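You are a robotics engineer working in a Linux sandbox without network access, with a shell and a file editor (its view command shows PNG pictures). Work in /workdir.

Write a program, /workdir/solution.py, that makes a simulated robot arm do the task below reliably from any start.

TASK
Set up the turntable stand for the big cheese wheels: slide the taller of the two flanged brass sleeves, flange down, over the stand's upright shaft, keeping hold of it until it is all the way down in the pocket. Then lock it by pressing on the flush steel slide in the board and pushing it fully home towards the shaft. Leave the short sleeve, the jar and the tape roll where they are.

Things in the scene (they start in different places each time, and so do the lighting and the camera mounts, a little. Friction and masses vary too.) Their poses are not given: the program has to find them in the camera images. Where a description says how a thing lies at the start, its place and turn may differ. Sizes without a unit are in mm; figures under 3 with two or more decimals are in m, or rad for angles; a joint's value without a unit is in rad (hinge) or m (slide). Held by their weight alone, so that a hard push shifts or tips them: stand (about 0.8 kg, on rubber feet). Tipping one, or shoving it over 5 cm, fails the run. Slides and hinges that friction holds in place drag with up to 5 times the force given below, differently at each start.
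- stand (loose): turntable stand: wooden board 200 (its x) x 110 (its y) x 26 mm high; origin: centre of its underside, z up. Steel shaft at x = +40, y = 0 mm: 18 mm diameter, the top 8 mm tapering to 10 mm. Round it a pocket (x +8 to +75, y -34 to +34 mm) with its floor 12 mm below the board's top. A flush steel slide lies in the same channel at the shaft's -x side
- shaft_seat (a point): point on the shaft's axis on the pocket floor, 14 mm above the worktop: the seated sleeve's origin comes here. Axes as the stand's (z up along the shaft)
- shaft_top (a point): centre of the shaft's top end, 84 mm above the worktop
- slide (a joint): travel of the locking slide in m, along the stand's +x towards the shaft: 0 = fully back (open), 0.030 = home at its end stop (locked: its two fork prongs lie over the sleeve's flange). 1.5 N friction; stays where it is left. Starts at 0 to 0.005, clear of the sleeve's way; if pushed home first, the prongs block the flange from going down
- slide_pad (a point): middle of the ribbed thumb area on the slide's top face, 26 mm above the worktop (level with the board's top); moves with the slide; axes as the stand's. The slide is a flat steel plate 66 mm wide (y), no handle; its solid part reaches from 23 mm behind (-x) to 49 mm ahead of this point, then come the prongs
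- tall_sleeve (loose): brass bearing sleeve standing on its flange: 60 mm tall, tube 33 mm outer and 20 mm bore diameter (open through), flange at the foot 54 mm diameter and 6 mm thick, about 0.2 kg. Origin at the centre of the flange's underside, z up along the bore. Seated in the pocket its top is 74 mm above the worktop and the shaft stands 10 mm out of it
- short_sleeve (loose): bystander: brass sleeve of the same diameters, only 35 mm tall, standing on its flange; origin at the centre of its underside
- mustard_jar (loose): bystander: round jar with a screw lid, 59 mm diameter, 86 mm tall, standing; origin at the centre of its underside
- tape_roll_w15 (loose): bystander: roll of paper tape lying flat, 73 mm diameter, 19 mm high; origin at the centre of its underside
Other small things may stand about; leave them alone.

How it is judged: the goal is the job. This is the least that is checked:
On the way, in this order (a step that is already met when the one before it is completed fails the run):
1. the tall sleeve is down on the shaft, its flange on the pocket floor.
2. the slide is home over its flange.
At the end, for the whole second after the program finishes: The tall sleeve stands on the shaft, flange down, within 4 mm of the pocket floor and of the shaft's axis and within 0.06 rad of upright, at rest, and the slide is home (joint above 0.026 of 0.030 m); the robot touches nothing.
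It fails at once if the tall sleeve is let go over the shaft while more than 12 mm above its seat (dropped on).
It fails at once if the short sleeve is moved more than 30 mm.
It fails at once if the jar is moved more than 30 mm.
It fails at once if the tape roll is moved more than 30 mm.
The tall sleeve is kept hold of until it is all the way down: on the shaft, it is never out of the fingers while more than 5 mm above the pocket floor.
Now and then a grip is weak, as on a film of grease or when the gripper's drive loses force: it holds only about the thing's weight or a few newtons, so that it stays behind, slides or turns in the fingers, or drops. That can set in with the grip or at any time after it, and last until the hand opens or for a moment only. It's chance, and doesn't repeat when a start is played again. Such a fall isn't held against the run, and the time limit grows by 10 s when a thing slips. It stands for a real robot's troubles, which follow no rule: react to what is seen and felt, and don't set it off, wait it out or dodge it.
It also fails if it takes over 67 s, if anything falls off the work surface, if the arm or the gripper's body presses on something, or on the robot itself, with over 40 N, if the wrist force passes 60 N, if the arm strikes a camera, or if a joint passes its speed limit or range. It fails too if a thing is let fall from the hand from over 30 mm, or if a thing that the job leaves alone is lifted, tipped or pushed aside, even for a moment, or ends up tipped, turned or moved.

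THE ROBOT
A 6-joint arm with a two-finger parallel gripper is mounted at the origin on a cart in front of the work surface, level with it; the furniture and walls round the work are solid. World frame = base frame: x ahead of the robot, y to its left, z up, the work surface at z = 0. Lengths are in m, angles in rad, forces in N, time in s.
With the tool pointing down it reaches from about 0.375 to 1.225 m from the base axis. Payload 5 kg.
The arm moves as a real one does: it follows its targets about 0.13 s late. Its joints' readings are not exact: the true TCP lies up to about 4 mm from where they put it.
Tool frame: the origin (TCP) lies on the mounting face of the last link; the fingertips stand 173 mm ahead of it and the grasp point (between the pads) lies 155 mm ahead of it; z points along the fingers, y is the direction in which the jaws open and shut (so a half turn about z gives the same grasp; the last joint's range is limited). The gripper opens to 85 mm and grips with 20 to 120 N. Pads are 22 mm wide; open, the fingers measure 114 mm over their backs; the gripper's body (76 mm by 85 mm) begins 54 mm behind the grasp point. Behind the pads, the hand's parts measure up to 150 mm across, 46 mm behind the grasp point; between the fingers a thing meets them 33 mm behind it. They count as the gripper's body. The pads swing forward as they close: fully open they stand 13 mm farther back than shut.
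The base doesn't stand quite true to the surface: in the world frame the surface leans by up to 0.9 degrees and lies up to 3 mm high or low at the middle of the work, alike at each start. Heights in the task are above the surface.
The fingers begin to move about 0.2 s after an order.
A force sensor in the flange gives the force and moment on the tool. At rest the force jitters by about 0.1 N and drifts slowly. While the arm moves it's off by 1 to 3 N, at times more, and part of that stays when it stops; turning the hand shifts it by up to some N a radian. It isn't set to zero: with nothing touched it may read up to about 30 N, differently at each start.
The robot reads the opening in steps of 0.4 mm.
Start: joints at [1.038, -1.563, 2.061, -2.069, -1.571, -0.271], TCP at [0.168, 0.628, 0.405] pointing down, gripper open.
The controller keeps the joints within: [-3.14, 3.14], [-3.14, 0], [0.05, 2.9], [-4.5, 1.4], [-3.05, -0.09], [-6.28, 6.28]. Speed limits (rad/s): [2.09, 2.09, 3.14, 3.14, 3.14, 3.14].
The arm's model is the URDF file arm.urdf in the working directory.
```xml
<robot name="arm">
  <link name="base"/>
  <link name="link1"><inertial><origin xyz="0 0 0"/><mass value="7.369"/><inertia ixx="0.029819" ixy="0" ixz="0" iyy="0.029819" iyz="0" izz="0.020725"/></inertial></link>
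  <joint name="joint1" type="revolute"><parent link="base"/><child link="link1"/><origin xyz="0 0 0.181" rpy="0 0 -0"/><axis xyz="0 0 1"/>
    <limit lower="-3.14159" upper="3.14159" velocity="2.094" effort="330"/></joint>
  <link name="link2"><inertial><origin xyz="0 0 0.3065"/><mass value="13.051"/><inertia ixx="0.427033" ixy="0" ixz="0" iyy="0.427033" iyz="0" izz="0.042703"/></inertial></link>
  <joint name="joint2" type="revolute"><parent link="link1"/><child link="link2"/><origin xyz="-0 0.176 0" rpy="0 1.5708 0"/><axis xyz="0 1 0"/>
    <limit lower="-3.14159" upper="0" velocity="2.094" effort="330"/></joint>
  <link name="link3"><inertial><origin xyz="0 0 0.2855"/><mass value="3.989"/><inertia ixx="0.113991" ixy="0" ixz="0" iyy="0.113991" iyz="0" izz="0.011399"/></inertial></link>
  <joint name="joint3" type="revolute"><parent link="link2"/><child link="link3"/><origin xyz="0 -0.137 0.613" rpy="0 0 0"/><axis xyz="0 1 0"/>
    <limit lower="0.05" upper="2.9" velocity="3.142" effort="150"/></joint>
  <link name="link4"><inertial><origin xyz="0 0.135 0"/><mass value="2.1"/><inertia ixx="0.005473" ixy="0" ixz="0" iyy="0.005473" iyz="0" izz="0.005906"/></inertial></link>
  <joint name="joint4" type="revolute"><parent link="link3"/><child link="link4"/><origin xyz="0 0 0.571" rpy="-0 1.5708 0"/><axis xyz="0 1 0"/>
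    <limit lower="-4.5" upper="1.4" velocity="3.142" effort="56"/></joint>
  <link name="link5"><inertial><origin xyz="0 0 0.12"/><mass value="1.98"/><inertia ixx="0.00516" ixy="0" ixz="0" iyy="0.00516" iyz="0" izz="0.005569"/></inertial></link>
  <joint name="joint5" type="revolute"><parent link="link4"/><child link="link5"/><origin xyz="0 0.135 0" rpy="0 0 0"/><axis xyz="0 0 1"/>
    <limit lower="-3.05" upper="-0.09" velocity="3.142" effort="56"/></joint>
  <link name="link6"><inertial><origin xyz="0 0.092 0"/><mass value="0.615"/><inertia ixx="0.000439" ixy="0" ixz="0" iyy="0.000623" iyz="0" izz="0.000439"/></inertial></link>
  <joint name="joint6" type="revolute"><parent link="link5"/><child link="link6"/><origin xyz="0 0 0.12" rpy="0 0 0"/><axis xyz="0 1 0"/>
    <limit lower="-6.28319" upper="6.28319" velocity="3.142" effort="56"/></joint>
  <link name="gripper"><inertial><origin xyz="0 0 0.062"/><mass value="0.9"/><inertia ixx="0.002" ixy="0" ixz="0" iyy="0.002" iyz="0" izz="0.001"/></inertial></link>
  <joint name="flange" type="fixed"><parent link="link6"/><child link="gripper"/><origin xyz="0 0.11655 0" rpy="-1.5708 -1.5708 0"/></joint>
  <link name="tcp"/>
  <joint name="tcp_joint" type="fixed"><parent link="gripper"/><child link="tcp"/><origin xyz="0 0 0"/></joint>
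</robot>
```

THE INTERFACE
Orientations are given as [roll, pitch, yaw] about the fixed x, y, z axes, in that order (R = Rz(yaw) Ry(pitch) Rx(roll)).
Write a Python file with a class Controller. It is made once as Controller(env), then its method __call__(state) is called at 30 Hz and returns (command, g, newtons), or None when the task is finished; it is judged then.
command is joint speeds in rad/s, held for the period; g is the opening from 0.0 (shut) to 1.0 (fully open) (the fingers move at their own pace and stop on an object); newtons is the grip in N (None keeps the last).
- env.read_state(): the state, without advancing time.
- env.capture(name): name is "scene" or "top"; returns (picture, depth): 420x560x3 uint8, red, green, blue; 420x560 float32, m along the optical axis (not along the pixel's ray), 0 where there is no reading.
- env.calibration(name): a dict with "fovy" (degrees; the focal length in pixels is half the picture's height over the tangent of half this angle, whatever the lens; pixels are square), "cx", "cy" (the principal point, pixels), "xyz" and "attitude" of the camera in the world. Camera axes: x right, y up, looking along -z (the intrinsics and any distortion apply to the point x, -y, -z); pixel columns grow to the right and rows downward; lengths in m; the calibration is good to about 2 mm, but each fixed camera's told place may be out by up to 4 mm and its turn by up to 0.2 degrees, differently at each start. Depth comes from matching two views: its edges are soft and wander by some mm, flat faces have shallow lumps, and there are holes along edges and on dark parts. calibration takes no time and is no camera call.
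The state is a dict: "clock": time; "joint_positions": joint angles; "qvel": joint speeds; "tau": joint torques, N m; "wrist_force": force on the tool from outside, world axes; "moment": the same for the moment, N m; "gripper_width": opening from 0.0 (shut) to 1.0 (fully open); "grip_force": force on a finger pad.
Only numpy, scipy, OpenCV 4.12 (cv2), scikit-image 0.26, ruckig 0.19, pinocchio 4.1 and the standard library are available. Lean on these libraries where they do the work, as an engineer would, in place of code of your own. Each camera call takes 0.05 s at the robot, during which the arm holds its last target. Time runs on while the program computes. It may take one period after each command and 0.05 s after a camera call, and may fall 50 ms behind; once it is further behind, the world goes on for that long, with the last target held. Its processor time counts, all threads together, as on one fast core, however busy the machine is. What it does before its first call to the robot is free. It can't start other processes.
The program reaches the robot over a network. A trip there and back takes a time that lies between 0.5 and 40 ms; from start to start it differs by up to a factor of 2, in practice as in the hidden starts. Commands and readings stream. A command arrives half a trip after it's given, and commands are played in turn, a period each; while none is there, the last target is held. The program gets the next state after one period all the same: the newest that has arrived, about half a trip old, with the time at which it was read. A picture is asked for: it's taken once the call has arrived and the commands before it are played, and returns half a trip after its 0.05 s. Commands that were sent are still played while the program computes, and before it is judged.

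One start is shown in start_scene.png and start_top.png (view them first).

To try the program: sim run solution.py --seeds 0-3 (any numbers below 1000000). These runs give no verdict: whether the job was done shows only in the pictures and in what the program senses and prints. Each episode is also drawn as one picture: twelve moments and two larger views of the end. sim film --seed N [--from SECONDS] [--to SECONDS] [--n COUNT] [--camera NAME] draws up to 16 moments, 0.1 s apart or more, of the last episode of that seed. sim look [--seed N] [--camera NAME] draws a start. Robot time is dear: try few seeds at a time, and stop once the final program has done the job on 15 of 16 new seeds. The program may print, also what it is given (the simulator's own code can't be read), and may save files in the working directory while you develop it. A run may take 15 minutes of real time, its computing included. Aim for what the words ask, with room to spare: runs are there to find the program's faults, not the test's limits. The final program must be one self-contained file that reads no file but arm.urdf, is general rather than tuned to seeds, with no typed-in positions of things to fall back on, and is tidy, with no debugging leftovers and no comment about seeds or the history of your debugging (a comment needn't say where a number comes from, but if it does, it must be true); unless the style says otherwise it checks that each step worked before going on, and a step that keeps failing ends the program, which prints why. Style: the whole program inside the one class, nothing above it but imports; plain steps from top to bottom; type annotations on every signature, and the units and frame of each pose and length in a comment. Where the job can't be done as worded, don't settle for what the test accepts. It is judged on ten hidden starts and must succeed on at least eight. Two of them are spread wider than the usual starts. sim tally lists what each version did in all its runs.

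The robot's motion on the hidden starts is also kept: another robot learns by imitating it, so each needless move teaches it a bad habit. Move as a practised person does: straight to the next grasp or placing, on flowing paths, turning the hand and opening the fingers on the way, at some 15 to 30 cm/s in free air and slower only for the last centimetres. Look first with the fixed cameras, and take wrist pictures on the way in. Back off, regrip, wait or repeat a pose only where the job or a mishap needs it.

View /workdir/start_scene.png

View /workdir/start_top.png

```bash
cd /workdir; ls -la; sim --help; sim run --help; sim look --help; nproc; python3 -V
```

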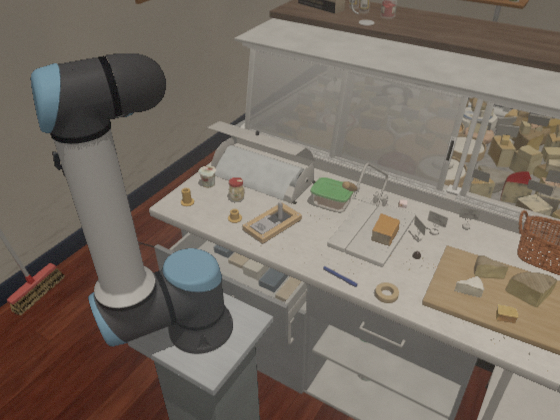

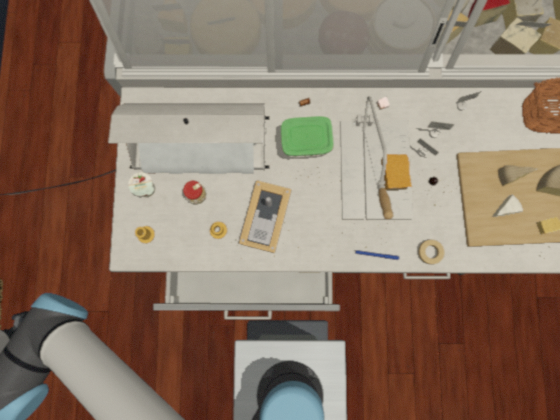

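```text
total 684
drwxr-xr-x  3 agent agent   4096 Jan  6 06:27 .
drwxr-xr-x 23 root  root    4096 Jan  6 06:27 ..
-rw-r--r--  1 agent agent   2856 Jan  1  1970 arm.urdf
drwxr-xr-x  2 agent agent   4096 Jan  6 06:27 pics
-rw-r--r--  1 agent agent 354567 Jan  1  1970 start_scene.png
-rw-r--r--  1 agent agent 327462 Jan  1  1970 start_top.png
usage: sim [-h] {run,look,film,tally} ...

positional arguments:
  {run,look,film,tally}

options:
  -h, --help            show this help message and exit
usage: sim run [-h] [--seeds SEEDS] [--film] program

positional arguments:
  program

options:
  -h, --help     show this help message and exit
  --seeds SEEDS
  --film
usage: sim look [-h] [--seed SEED] [--camera CAMERA]

options:
  -h, --help       show this help message and exit
  --seed SEED
  --camera CAMERA
4
Python 3.13.15
```

```bash
cd /workdir; mkdir -p data; cat > grab.py <<'E'
import numpy as np, pickle, time, os
class Controller:
    def __init__(self, env):
        d={'state':env.read_state()}
        for n in ('top','scene'):
            d[n]=[env.capture(n) for _ in range(4)]
            d[n+'_cal']=env.calibration(n)
            print(n,d[n+'_cal'])
        print(d['state'], env.read_state()['clock'])
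        k=len(os.listdir('/workdir/data'))
        pickle.dump(d,open(f'/workdir/data/g{time.time():.3f}.pkl','wb'))
    def __call__(self,s): return None
E
time sim run grab.py --seeds 0-1; ls data pics; sim tally
```

```text
seed 0: ran (1.71 s)
  peaks (forces smoothed over 0.04 s; joint_speed as a share of its limit): {'wrist_N': 0.04, 'joint_speed': 0.0}
  printed:
    top {'fovy': 48.73680888189635, 'cx': 279.24225918828097, 'cy': 214.52675792315645, 'xyz': array([0.27649715, 0.04189854, 1.37116173]), 'attitude': array([ 1.74538638e-01, -1.25589679e-03, -1.56678360e+00])}
    scene {'fovy': 44.66860656419665, 'cx': 278.6930319031505, 'cy': 213.89810122535405, 'xyz': array([-0.72674614, -0.74749559,  1.17519804]), 'attitude': array([ 0.91229023,  0.01986813, -1.02438706])}
    {'clock': 0.0, 'joint_positions': array([ 1.03799378, -1.5633032 ,  2.06121172, -2.06879766, -1.57079964,
           -0.27101605]), 'qvel': array([ 3.80401286e-04, -2.14695953e-04, -7.41126685e-04, -1.09014268e-04,
           -8.56517682e-04, -8.06083884e-05]), 'tau': array([ 6.57707472e-01, -4.27803727e+01, -4.12044996e+01, -4.09701749e+00,
            2.26906173e-02,  1.43685787e-03]), 'wrist_force': array([ 2.93305123,  5.42245542, -9.06890586]), 'moment': array([ 0.14003974, -0.17618144, -0.05955062]), 'grip_force': 0.0, 'gripper_width': 1.0018149882903982} 0.4083
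seed 1: ran (1.71 s)
  peaks (forces smoothed over 0.04 s; joint_speed as a share of its limit): {'wrist_N': 0.04, 'joint_speed': 0.0}
  printed:
    top {'fovy': 48.73680888189635, 'cx': 279.24225918828097, 'cy': 214.52675792315645, 'xyz': array([0.27878175, 0.03045629, 1.36828019]), 'attitude': array([ 0.14988528, -0.00396479, -1.59006924])}
    scene {'fovy': 44.66860656419665, 'cx': 278.6930319031505, 'cy': 213.89810122535405, 'xyz': array([-0.71149675, -0.72970031,  1.17998711]), 'attitude': array([ 0.91804246, -0.00215934, -1.00926738])}
    {'clock': 0.0, 'joint_positions': array([ 1.03800127, -1.56329633,  2.06120127, -2.06880511, -1.57079752,
           -0.27099623]), 'qvel': array([-0.00011804,  0.00013667, -0.00063482,  0.00016097,  0.0005305 ,
            0.00054831]), 'tau': array([ 6.58503805e-01, -4.27851882e+01, -4.12026821e+01, -4.09647214e+00,
            2.67485568e-02,  3.38765774e-03]), 'wrist_force': array([ 0.74813046, -5.32258367, -2.34267347]), 'moment': array([-0.0559316 ,  0.01989643, -0.0556363 ]), 'grip_force': 0.0, 'gripper_width': 1.0018149882903982} 0.4083
2 run
data:
g1799216909.762.pkl
g1799216910.398.pkl

pics:
version 1, grab.py: 2 runs, on seeds 0-1; peak wrist force 0 N, highest fall 0 mm, largest shift of a thing to be left alone 0 mm
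The program as it stands hasn't run.

real	0m23.664s
user	0m0.060s
sys	0m0.008s
```

```bash
cd /workdir; sim run grab.py --seeds 2-11 | grep -E "seed|top \{"; i=0; for f in $(ls data/g*.pkl); do mv $f data/s$i.pkl; i=$((i+1)); done; ls data pics
cat > v.py <<'E'
import pickle,numpy as np,cv2
ims=[];im2=[]
for i in range(12):
    d=pickle.load(open(f'data/s{i}.pkl','rb'))
    ims.append(d['top'][0][0][60:320,:,::-1])
cv2.imwrite('a.png',np.vstack([np.hstack(ims[i:i+3]) for i in range(0,12,3)]))
E
python3 v.py
```

View /workdir/a.png

```text
seed 2: ran (1.71 s)
    top {'fovy': 48.73680888189635, 'cx': 279.24225918828097, 'cy': 214.52675792315645, 'xyz': array([0.26298055, 0.0238578 , 1.3947186 ]), 'attitude': array([ 0.16908748,  0.00838339, -1.59951449])}
seed 3: ran (1.71 s)
    top {'fovy': 48.73680888189635, 'cx': 279.24225918828097, 'cy': 214.52675792315645, 'xyz': array([0.27851864, 0.0233124 , 1.39024374]), 'attitude': array([ 0.15704736,  0.00693957, -1.58318482])}
seed 4: ran (1.71 s)
    top {'fovy': 48.73680888189635, 'cx': 279.24225918828097, 'cy': 214.52675792315645, 'xyz': array([0.28059203, 0.02895627, 1.36577198]), 'attitude': array([ 0.1764793 , -0.00251727, -1.60214276])}
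seed 5: ran (1.71 s)
    top {'fovy': 48.73680888189635, 'cx': 279.24225918828097, 'cy': 214.52675792315645, 'xyz': array([0.25403014, 0.02946967, 1.39487513]), 'attitude': array([ 1.81519156e-01,  4.73612109e-04, -1.58913115e+00])}
seed 6: ran (1.71 s)
    top {'fovy': 48.73680888189635, 'cx': 279.24225918828097, 'cy': 214.52675792315645, 'xyz': array([0.26270049, 0.01024733, 1.3944251 ]), 'attitude': array([ 0.16598312,  0.00314294, -1.54787206])}
seed 7: ran (1.71 s)
    top {'fovy': 48.73680888189635, 'cx': 279.24225918828097, 'cy': 214.52675792315645, 'xyz': array([0.28065009, 0.04044322, 1.36451721]), 'attitude': array([ 0.15600311, -0.02378986, -1.58760298])}
seed 8: ran (1.71 s)
    top {'fovy': 48.73680888189635, 'cx': 279.24225918828097, 'cy': 214.52675792315645, 'xyz': array([0.25306784, 0.03688878, 1.38476424]), 'attitude': array([ 0.18541707, -0.0081071 , -1.59889003])}
seed 9: ran (1.71 s)
    top {'fovy': 48.73680888189635, 'cx': 279.24225918828097, 'cy': 214.52675792315645, 'xyz': array([0.25041416, 0.0235681 , 1.39079824]), 'attitude': array([ 0.18460469,  0.01301513, -1.55974174])}
seed 10: ran (1.71 s)
    top {'fovy': 48.73680888189635, 'cx': 279.24225918828097, 'cy': 214.52675792315645, 'xyz': array([0.26645248, 0.02693582, 1.39808745]), 'attitude': array([ 0.16769945, -0.0096902 , -1.59959168])}
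seed 11: ran (1.71 s)
    top {'fovy': 48.73680888189635, 'cx': 279.24225918828097, 'cy': 214.52675792315645, 'xyz': array([0.2563976 , 0.02806642, 1.36511945]), 'attitude': array([ 1.92242047e-01,  2.96672539e-04, -1.56130526e+00])}
data:
s0.pkl
s1.pkl
s10.pkl
s11.pkl
s2.pkl
s3.pkl
s4.pkl
s5.pkl
s6.pkl
s7.pkl
s8.pkl
s9.pkl

pics:
```

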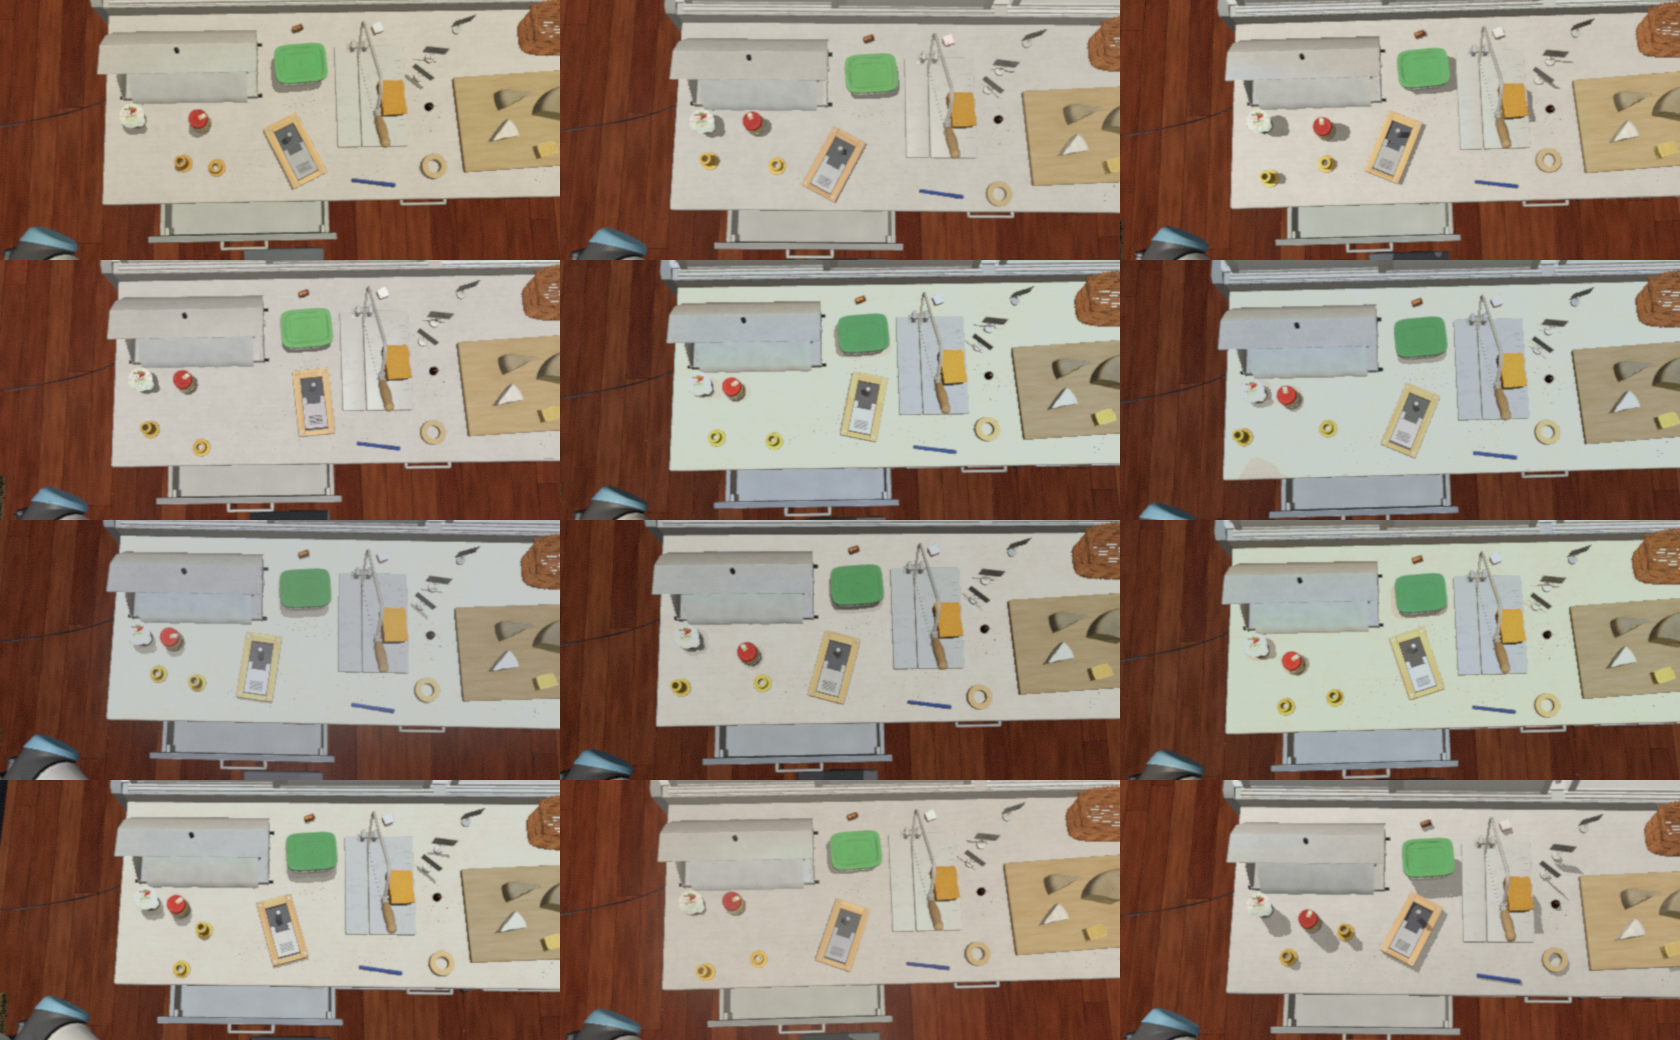

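```bash
cd /workdir; cat > c.py <<'E'
import pickle,numpy as np,cv2
from scipy.spatial.transform import Rotation as Rot
def load(i): return pickle.load(open(f'data/s{i}.pkl','rb'))
def cam(c):
    f=210/np.tan(np.radians(c['fovy'])/2); R=Rot.from_euler('xyz',c['attitude']).as_matrix()@np.diag([1,-1,-1])
    return f,c['cx'],c['cy'],R,np.array(c['xyz'])
def cloud(dep,c):
    f,cx,cy,R,t=cam(c); v,u=np.mgrid[:420,:560]
    return np.dstack([(u-cx)/f*dep,(v-cy)/f*dep,dep])@R.T+t
def proj(P,c):
    f,cx,cy,R,t=cam(c); q=(P-t)@R
    return np.stack([q[...,0]/q[...,2]*f+cx,q[...,1]/q[...,2]*f+cy],-1)
E
cat > v.py <<'E'
from c import *
rows=[]
for i,n,box in ((0,'top',(160,340,165,255)),(0,'scene',(150,330,165,255)),(11,'top',(150,330,180,270))):
    d=load(i); x0,x1,y0,y1=box
    im=np.mean([a[0] for a in d[n]],0).astype(np.uint8)[...,::-1]
    dep=d[n][0][1]; P=cloud(dep,d[n+'_cal'])
    z=cv2.applyColorMap(np.clip((P[...,2]+.01)/.1*255,0,255).astype(np.uint8),cv2.COLORMAP_TURBO); z[dep==0]=0
    rows.append(np.hstack([cv2.resize(a[y0:y1,x0:x1],None,fx=5,fy=5,interpolation=cv2.INTER_NEAREST) for a in (im,z)]))
    a,b=d[n][0],d[n][1]; m=(a[1]>0)&(b[1]>0); m[:y0]=0;m[y1:]=0;m[:,:x0]=0;m[:,x1:]=0
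    print(np.std((a[1]-b[1])[m]), np.std((a[0].astype(float)-b[0])[m]))
cv2.imwrite('a.png',np.vstack(rows))
print(d['top_cal'].keys())
E
python3 v.py
```

View /workdir/a.png

```text
0.00519659 1.2539023483941119
0.012333384 1.6743688587638867
0.0050547444 1.300464441483824
dict_keys(['fovy', 'cx', 'cy', 'xyz', 'attitude'])
```

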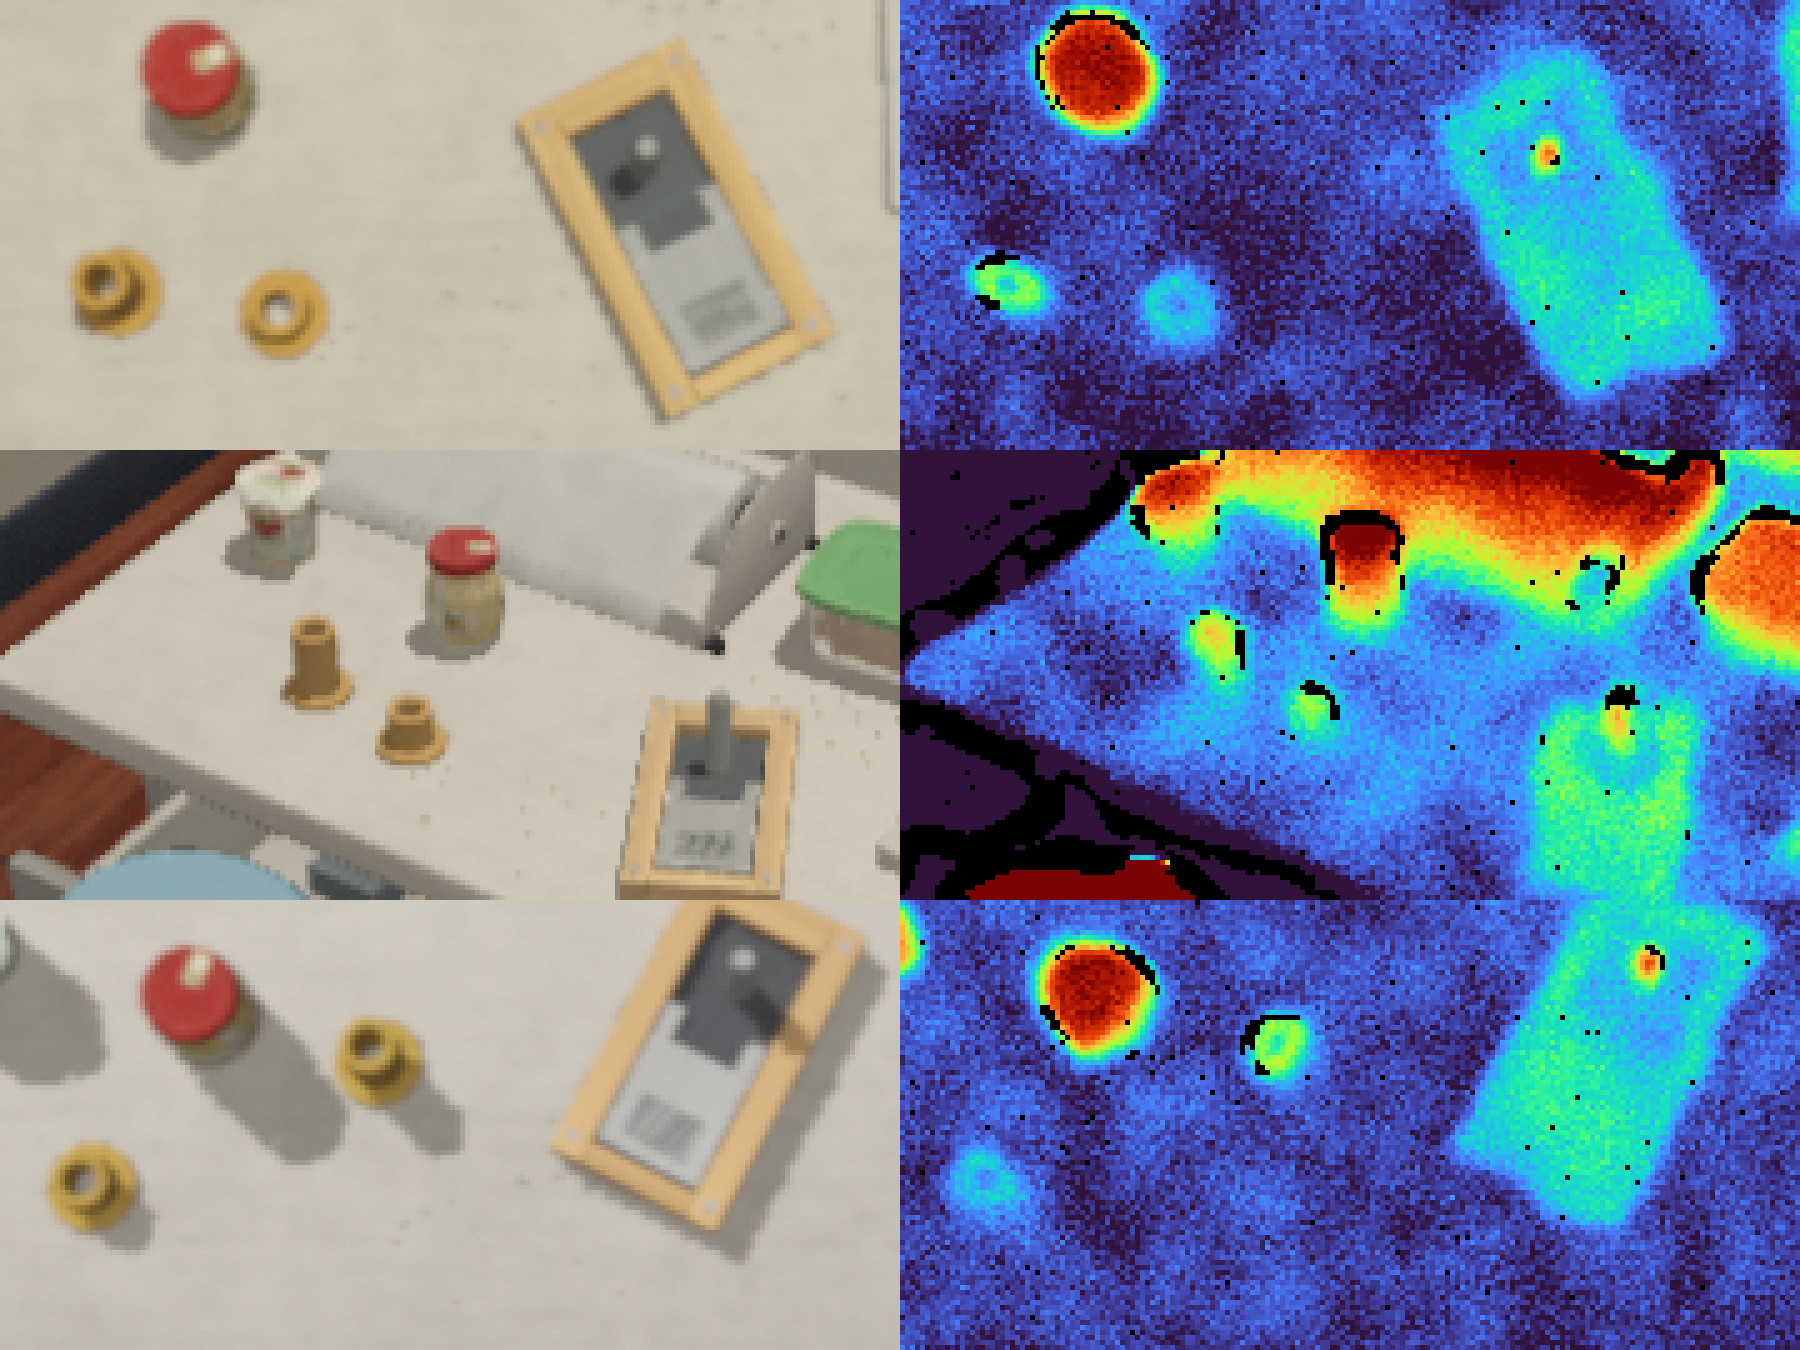

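```bash
cd /workdir; cat > v.py <<'E'
from c import *
np.set_printoptions(precision=2,suppress=True)
rows=[]
for i in range(12):
    d=load(i); out=[]; r=[]
    for n in('top','scene'):
      for k in (0,1):
        P=cloud(d[n][k][1],d[n+'_cal']); im=d[n][k][0].astype(float)
        m=(abs(P[...,2])<.02)&(P[...,0]>.3)&(P[...,0]<.9)&(abs(P[...,1])<.6)
        p=P[m]; A=np.c_[p[:,0]-.5,p[:,1]-.2,np.ones(len(p))]; w=np.ones(len(p),bool)
        for t in (.012,.008,.007,.007,.007,.007):
            c=np.linalg.lstsq(A[w],p[w,2],rcond=None)[0]; w=abs(A@c-p[:,2])<t
        out.append(c*1000)
      tab=np.median(im[m][w],0)
      q=(im+4)/(tab+4); y=1-q[...,2]/((q[...,0]+q[...,1])/2)
      r.append(np.clip(y*330+20,0,255)[(slice(130,280) if n=='top' else slice(140,290)),90:350])
    print(i,*out,tab)
    rows.append(np.hstack(r))
cv2.imwrite('a.png',cv2.resize(np.vstack([np.hstack(rows[i:i+2]) for i in range(0,12,2)]),None,fx=1.7,fy=1.7))
import pinocchio as pin
m=pin.buildModelFromUrdf('arm.urdf');D=m.createData();pin.framesForwardKinematics(m,D,d['state']['joint_positions']);print(D.oMf[m.getFrameId('tcp')])
E
python3 v.py
```

View /workdir/a.png

```text
0 [11.9   2.49 -3.65] [11.13  3.12 -3.58] [17.86  4.96  4.96] [20.2   3.73  3.88] [205. 197. 182.]
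1 [11.28  0.85  9.51] [12.66  1.31  9.45] [14.12  6.17  1.85] [16.22  4.05  0.08] [208. 203. 194.]
2 [16.11  3.17 -0.23] [17.05  3.25 -0.25] [28.84  4.93 -3.36] [23.94  2.77 -3.81] [208. 202. 193.]
3 [10.54 -1.12 -2.5 ] [ 9.84 -1.51 -2.76] [20.18 -2.86 -1.52] [18.72 -0.41 -0.45] [204. 199. 190.]
4 [13.09 -1.06 -0.48] [12.63 -0.28 -0.45] [26.47  0.6  -0.53] [27.53  1.45 -0.01] [213. 217. 204.]
5 [11.43  0.55 -3.79] [ 9.72  0.08 -3.57] [16.72  0.38 -0.16] [16.07  1.42 -0.66] [213. 214. 203.]
6 [14.78 -0.51 -4.26] [14.75 -0.6  -4.55] [21.48  4.84  6.15] [18.65  5.38  6.26] [218. 214. 207.]
7 [16.73  3.19  4.57] [17.33  2.74  4.31] [24.38 -0.89  1.24] [24.51  0.45  2.47] [220. 214. 204.]
8 [13.88  1.06 -5.04] [13.8   1.09 -5.04] [20.14 -0.59  3.58] [24.04 -0.15  3.3 ] [215. 214. 199.]
9 [14.55 -0.09  8.74] [14.58 -0.62  8.58] [19.33  5.43  6.99] [20.17  7.56  7.74] [220. 214. 206.]
10 [14.46  3.44 -6.35] [15.1   3.9  -6.04] [16.72  3.28  0.97] [20.51  2.37  0.66] [199. 191. 178.]
11 [14.61  1.54 -2.4 ] [14.28  1.09 -2.6 ] [ 8.93 -0.36 -4.02] [13.25 -0.11 -4.59] [182. 175. 166.]
  R =
   0.258812    0.965928 6.31824e-05
   0.965928   -0.258812 0.000105492
 0.00011825  3.3727e-05          -1
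  p =  0.16823 0.627861  0.40475

[ WARN:0@3.188] global loadsave.cpp:1063 imwrite_ Unsupported depth image for selected encoder is fallbacked to CV_8U.
```

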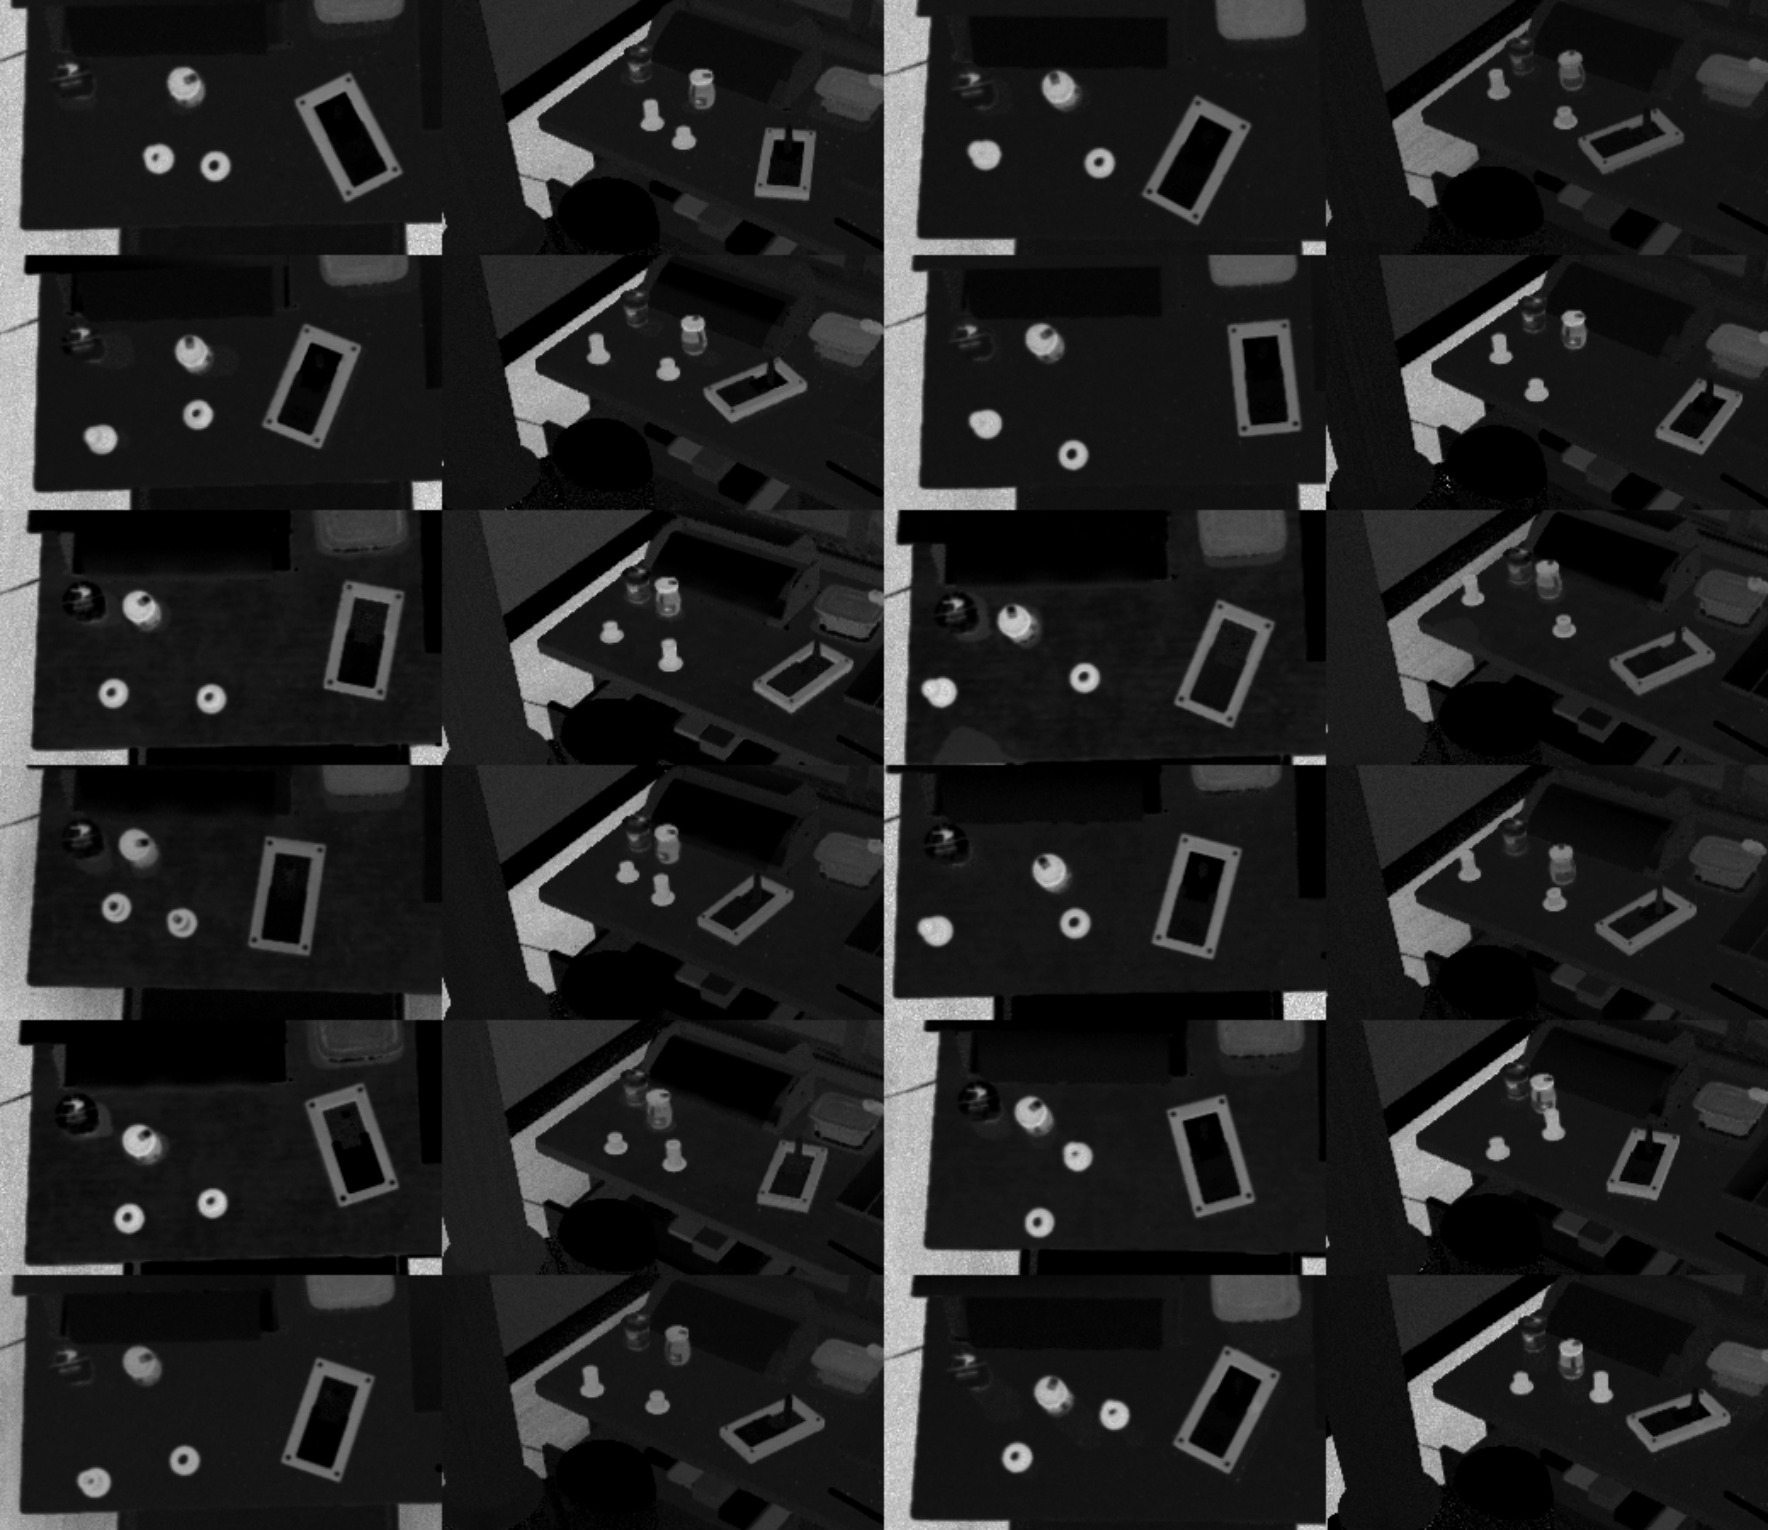

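```bash
cd /workdir; cat > p.py <<'E'
from c import *
from scipy.optimize import least_squares
from scipy.special import expit
import time
np.set_printoptions(precision=1,suppress=True,linewidth=200)
def view(d,n):
    im=d[n][0][0].astype(np.float32)+4; P=cloud(d[n][0][1],d[n+'_cal'])
    m=(abs(P[...,2])<.012)&(P[...,0]>.3)&(P[...,0]<.9)&(abs(P[...,1])<.6)
    q=im/np.median(im[m],0)
    return dict(c=d[n+'_cal'],y=1-q[...,2]/((q[...,0]+q[...,1])/2),q=q,P=P)
def dist(pts,px):
    h=pts[cv2.convexHull(pts.astype(np.float32),returnPoints=False)[:,0]]
    e=np.roll(h,-1,0)-h; n=np.c_[e[:,1],-e[:,0]]/np.linalg.norm(e,axis=1)[:,None]
    return (px@n.T-(n*h).sum(1)).max(1)
a=np.linspace(0,2*np.pi,20,endpoint=False)
def cyl(r,*zs): return np.vstack([np.c_[r*np.cos(a),r*np.sin(a),np.full(20,z)] for z in zs])
def box(x0,x1,w,*zs): return np.array([[x,y,z] for x in(x0,x1) for y in(-w,w) for z in zs])
def place(pts,x,y,yaw=0):
    return Rot.from_euler('y',-.0137).apply(Rot.from_euler('z',yaw).apply(pts))+[x,y,.0137*(x-.5)]
def fit(v,model,p0,near,blur=.4):
    pts=proj(near,v['c']); lo=np.floor(pts.min(0)-5).astype(int); hi=np.ceil(pts.max(0)+5).astype(int)
    V,U=np.mgrid[lo[1]:hi[1],lo[0]:hi[0]]; px=np.c_[U.ravel(),V.ravel()].astype(float); Y=v['y'][V,U].ravel()
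    k=abs(model(v,p0,px))<4; px=px[k];Y=Y[k]
    def res(p): return expit(-(model(v,p[:-2],px)+p[-1])/blur)*p[-2]-Y
    r=least_squares(res,np.r_[p0,.4,0],x_scale=np.r_[[.003]*len(p0),.1,1],loss='soft_l1',f_scale=.05)
    return r.x,np.sqrt(np.mean(r.fun**2))
def sleeve(h):
    def m(v,p,px):
        D=lambda s:dist(proj(place(s,*p),v['c']),px)
        return np.maximum(np.minimum(D(cyl(.027,0,.006)),D(cyl(.0165,0,h))),-np.maximum(D(cyl(.01,0)),D(cyl(.01,h))))
    return m
def stand(v,p,px):
    D=lambda s:dist(proj(place(s,*p),v['c']),px)
    return np.maximum(D(box(-.1,.1,.055,0,.026)),-D(cyl(.009,.014,.082)+[.04,0,0]))
def stand_o(v,p,px):
    D=lambda s:dist(proj(place(s,*p),v['c']),px)
    return D(box(-.1,.1,.055,0,.026))
def back(v,uv,z):
    f,cx,cy,R,t=cam(v['c']); r=np.c_[(uv[:,0]-cx)/f,(uv[:,1]-cy)/f,np.ones(len(uv))]@R.T
    return t+r*((z-t[2])/r[:,2:])
if __name__=='__main__':
  orth=[]
  for i in range(12):
    d=load(i); T=view(d,'top'); S=view(d,'scene')
    cs,_=cv2.findContours((T['y']>.15).astype(np.uint8),cv2.RETR_LIST,cv2.CHAIN_APPROX_NONE)
    print('seed',i)
    for c in cs:
        if len(c)<20: continue
        w=back(T,c[:,0].astype(float),.015)[:,:2]; (x,y),(A,B),an=cv2.minAreaRect(w.astype(np.float32)*1000)
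        if x<300 or x>800 or abs(y)>600: continue
        if A<B: A,B,an=B,A,an+90
        if abs(A-200)<15 and abs(B-110)<15:
            yaw=np.radians((an+90)%180-90); p0=[x/1e3,y/1e3,yaw]; o=[]
            for v in(T,S):
                p,e=fit(v,stand_o,p0,place(box(-.1,.1,.055,0,.026),*p0)); p,e=fit(v,stand_o,p[:3],place(box(-.1,.1,.055,0,.026),*p0)); o.append(p)
            print('  stand',o[0]*1e3,o[1]*1e3,'diff',(o[1]-o[0])[:3]*1e3)
            X,Y=np.meshgrid(np.arange(-.11,.11,.00025),np.arange(-.06,.06,.00025)); uv=proj(place(np.c_[X.ravel(),Y.ravel(),np.full(X.size,.026)],*o[0][:3]),T['c']).astype(np.float32).reshape(*X.shape,2)
            orth.append(cv2.remap(d['top'][0][0],uv[...,0],uv[...,1],cv2.INTER_CUBIC))
        if 45<B and A<70:
            p0=[x/1e3,y/1e3]
            for h in(.06,.035):
                o=[fit(v,sleeve(h),p0,place(cyl(.027,0,h),*p0)) for v in(T,S)]
                if o[0][1]+o[1][1]<.13: print('  sl',h,o[0][0]*1e3,o[1][0]*1e3,'diff',(o[1][0]-o[0][0])[:2]*1e3,'e %.3f %.3f'%(o[0][1],o[1][1]))
  m=np.mean(orth,0).astype(np.uint8).copy()
  for x in range(-100,101,10): cv2.line(m,((x+110)*4,225 if x%50 else 210),((x+110)*4,240),(255,0,0))
  cv2.imwrite('a.png',np.vstack([np.hstack([m,orth[0]]),np.hstack([orth[4],orth[11]])])[...,::-1])
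E
python3 p.py
```

View /workdir/a.png

```text
seed 0
  sl 0.035 [450.2 208.5 497.3 477.2] [454.7 205.8 416.2 383.6] diff [ 4.6 -2.7] e 0.025 0.021
  sl 0.06 [464.9 306.8 503.8 515. ] [469.8 304.4 419.2 396.2] diff [ 5.  -2.3] e 0.028 0.024
  stand [495.4 -23.3 449.9 293.3 193. ] [501.6 -26.2 444.8 253.1 386. ] diff [ 6.2 -2.9 -5.1]
seed 1
  sl 0.06 [483.5 228.  470.3 409.5] [478.3 226.4 282.2 608.1] diff [-5.2 -1.6] e 0.038 0.074
  sl 0.035 [483.8 228.2 477.1 339.4] [480.5 228.3 303.  267.5] diff [-3.3  0. ] e 0.024 0.023
  sl 0.06 [497.2 428.6 488.9 450.9] [494.6 429.1 314.5 294.9] diff [-2.7  0.5] e 0.030 0.021
  stand [ 488.4   57.4 -486.8  267.3  135. ] [ 486.5   58.1 -495.5  190.8  642.7] diff [-1.9  0.7 -8.7]
seed 2
  sl 0.06 [440.8 422.4 491.7 423.6] [436.5 428.1 426.7 377.5] diff [-4.3  5.7] e 0.036 0.027
  sl 0.035 [479.9 251.8 482.5 322.4] [475.3 257.  420.9 348.9] diff [-4.5  5.2] e 0.038 0.024
  stand [ 523.6   45.9 -410.   282.1  140.4] [ 520.5   52.5 -414.5  262.2  664.7] diff [-3.1  6.6 -4.5]
seed 3
  sl 0.035 [402.6 266.8 489.  485.4] [401.8 268.7 418.4 462.1] diff [-0.8  1.9] e 0.020 0.030
  sl 0.06 [459.4 420.6 499.2 517.2] [458.1 421.6 423.9 485.1] diff [-1.3  1. ] e 0.035 0.027
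  stand [534.3 -72.1  83.5 256.6 294.1] [535.  -68.8  82.6 240.7 653.7] diff [ 0.7  3.3 -0.9]
seed 4
  sl 0.06 [433.1 224.7 492.2 472.1] [431.7 225.1 442.5 481.6] diff [-1.3  0.5] e 0.027 0.029
  sl 0.035 [446.1 398.7 491.9 521.5] [444.2 399.6 432.5 465.2] diff [-1.9  0.9] e 0.029 0.027
  stand [ 532.5  -48.9 -217.   257.4  191.8] [ 533.1  -48.6 -216.6  262.2  810.3] diff [0.6 0.3 0.4]
seed 5
  sl 0.06 [488.3 231.2 506.6 588.6] [483.9 231.2 307.1 697. ] diff [-4.4 -0.1] e 0.043 0.079
  sl 0.035 [488.6 231.6 515.9 500. ] [486.2 232.9 331.2 352.7] diff [-2.4  1.2] e 0.025 0.028
  stand [ 505.1  -13.5 -423.7  278.5  399.9] [ 505.8  -12.2 -424.8  213.7  690.5] diff [ 0.7  1.3 -1.1]
seed 6
  sl 0.06 [465.9 270.  374.7 312.1] [468.1 274.4 365.1 346. ] diff [2.3 4.4] e 0.038 0.022
  sl 0.035 [490.7 389.3 407.4 410.9] [493.5 394.1 403.1 387.8] diff [2.8 4.8] e 0.029 0.025
  stand [ 517.    82.6 -124.6  217.7  250.2] [ 521.3   88.2 -125.6  206.2  669.3] diff [ 4.3  5.6 -1. ]
seed 7
  sl 0.06 [472.6 232.6 469.6 496.9] [467.5 229.5 312.2 458.3] diff [-5.1 -3.1] e 0.038 0.086
  sl 0.035 [472.9 232.9 476.7 413.2] [468.5 230.8 334.1 286.5] diff [-4.4 -2.1] e 0.020 0.041
  stand [ 516.2   20.5 -272.4  285.6  272.3] [ 512.1   19.  -281.3  222.4  722.7] diff [-4.1 -1.5 -8.8]
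seed 8
  sl 0.035 [424.5 360.9 512.4 541.1] [431.  362.6 352.2 365.9] diff [6.5 1.7] e 0.030 0.026
  sl 0.06 [447.5 214.4 517.2 492.8] [454.4 215.8 320.8 320.6] diff [6.8 1.5] e 0.031 0.025
  stand [544.1 -33.5 288.  245.8 251.3] [553.1 -32.  287.5 203.6 400.6] diff [ 9.1  1.5 -0.6]
seed 9
  sl 0.035 [402.  339.6 496.8 507.8] [398.8 345.8 426.7 403.5] diff [-3.2  6.2] e 0.027 0.024
  sl 0.06 [521.4 275.8 510.  506.3] [519.1 282.9 429.2 284. ] diff [-2.2  7.1] e 0.035 0.057
  stand [522.7  37.5 276.7 277.9 290.5] [521.4  42.7 275.8 259.2 611.3] diff [-1.3  5.2 -0.9]
seed 10
  sl 0.06 [400.1 411.  433.2 324.5] [405.6 415.  344.7 231.2] diff [5.6 4. ] e 0.020 0.019
  sl 0.06 [434.8 253.3 416.2 418.8] [437.5 254.4 301.4 668. ] diff [2.7 1.1] e 0.035 0.078
  sl 0.035 [435.1 253.7 420.2 328.7] [440.2 256.7 319.7 245. ] diff [5.2 3. ] e 0.015 0.018
  stand [ 500.2   -3.4 -351.6  262.8  194.3] [ 506.5   -1.2 -360.5  215.5  587.3] diff [ 6.3  2.3 -8.9]
seed 11
  sl 0.035 [450.9 360.7 515.  492.8] [447.3 358.6 433.  362.6] diff [-3.7 -2.1] e 0.032 0.024
  sl 0.06 [527.6 193.  518.5 454.3] [523.6 190.7 436.5 360.1] diff [-4.  -2.2] e 0.033 0.027
  stand [ 538.    -5.6 -471.6  281.7  165.9] [ 536.7   -5.9 -475.1  265.7  679.7] diff [-1.3 -0.2 -3.5]
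```

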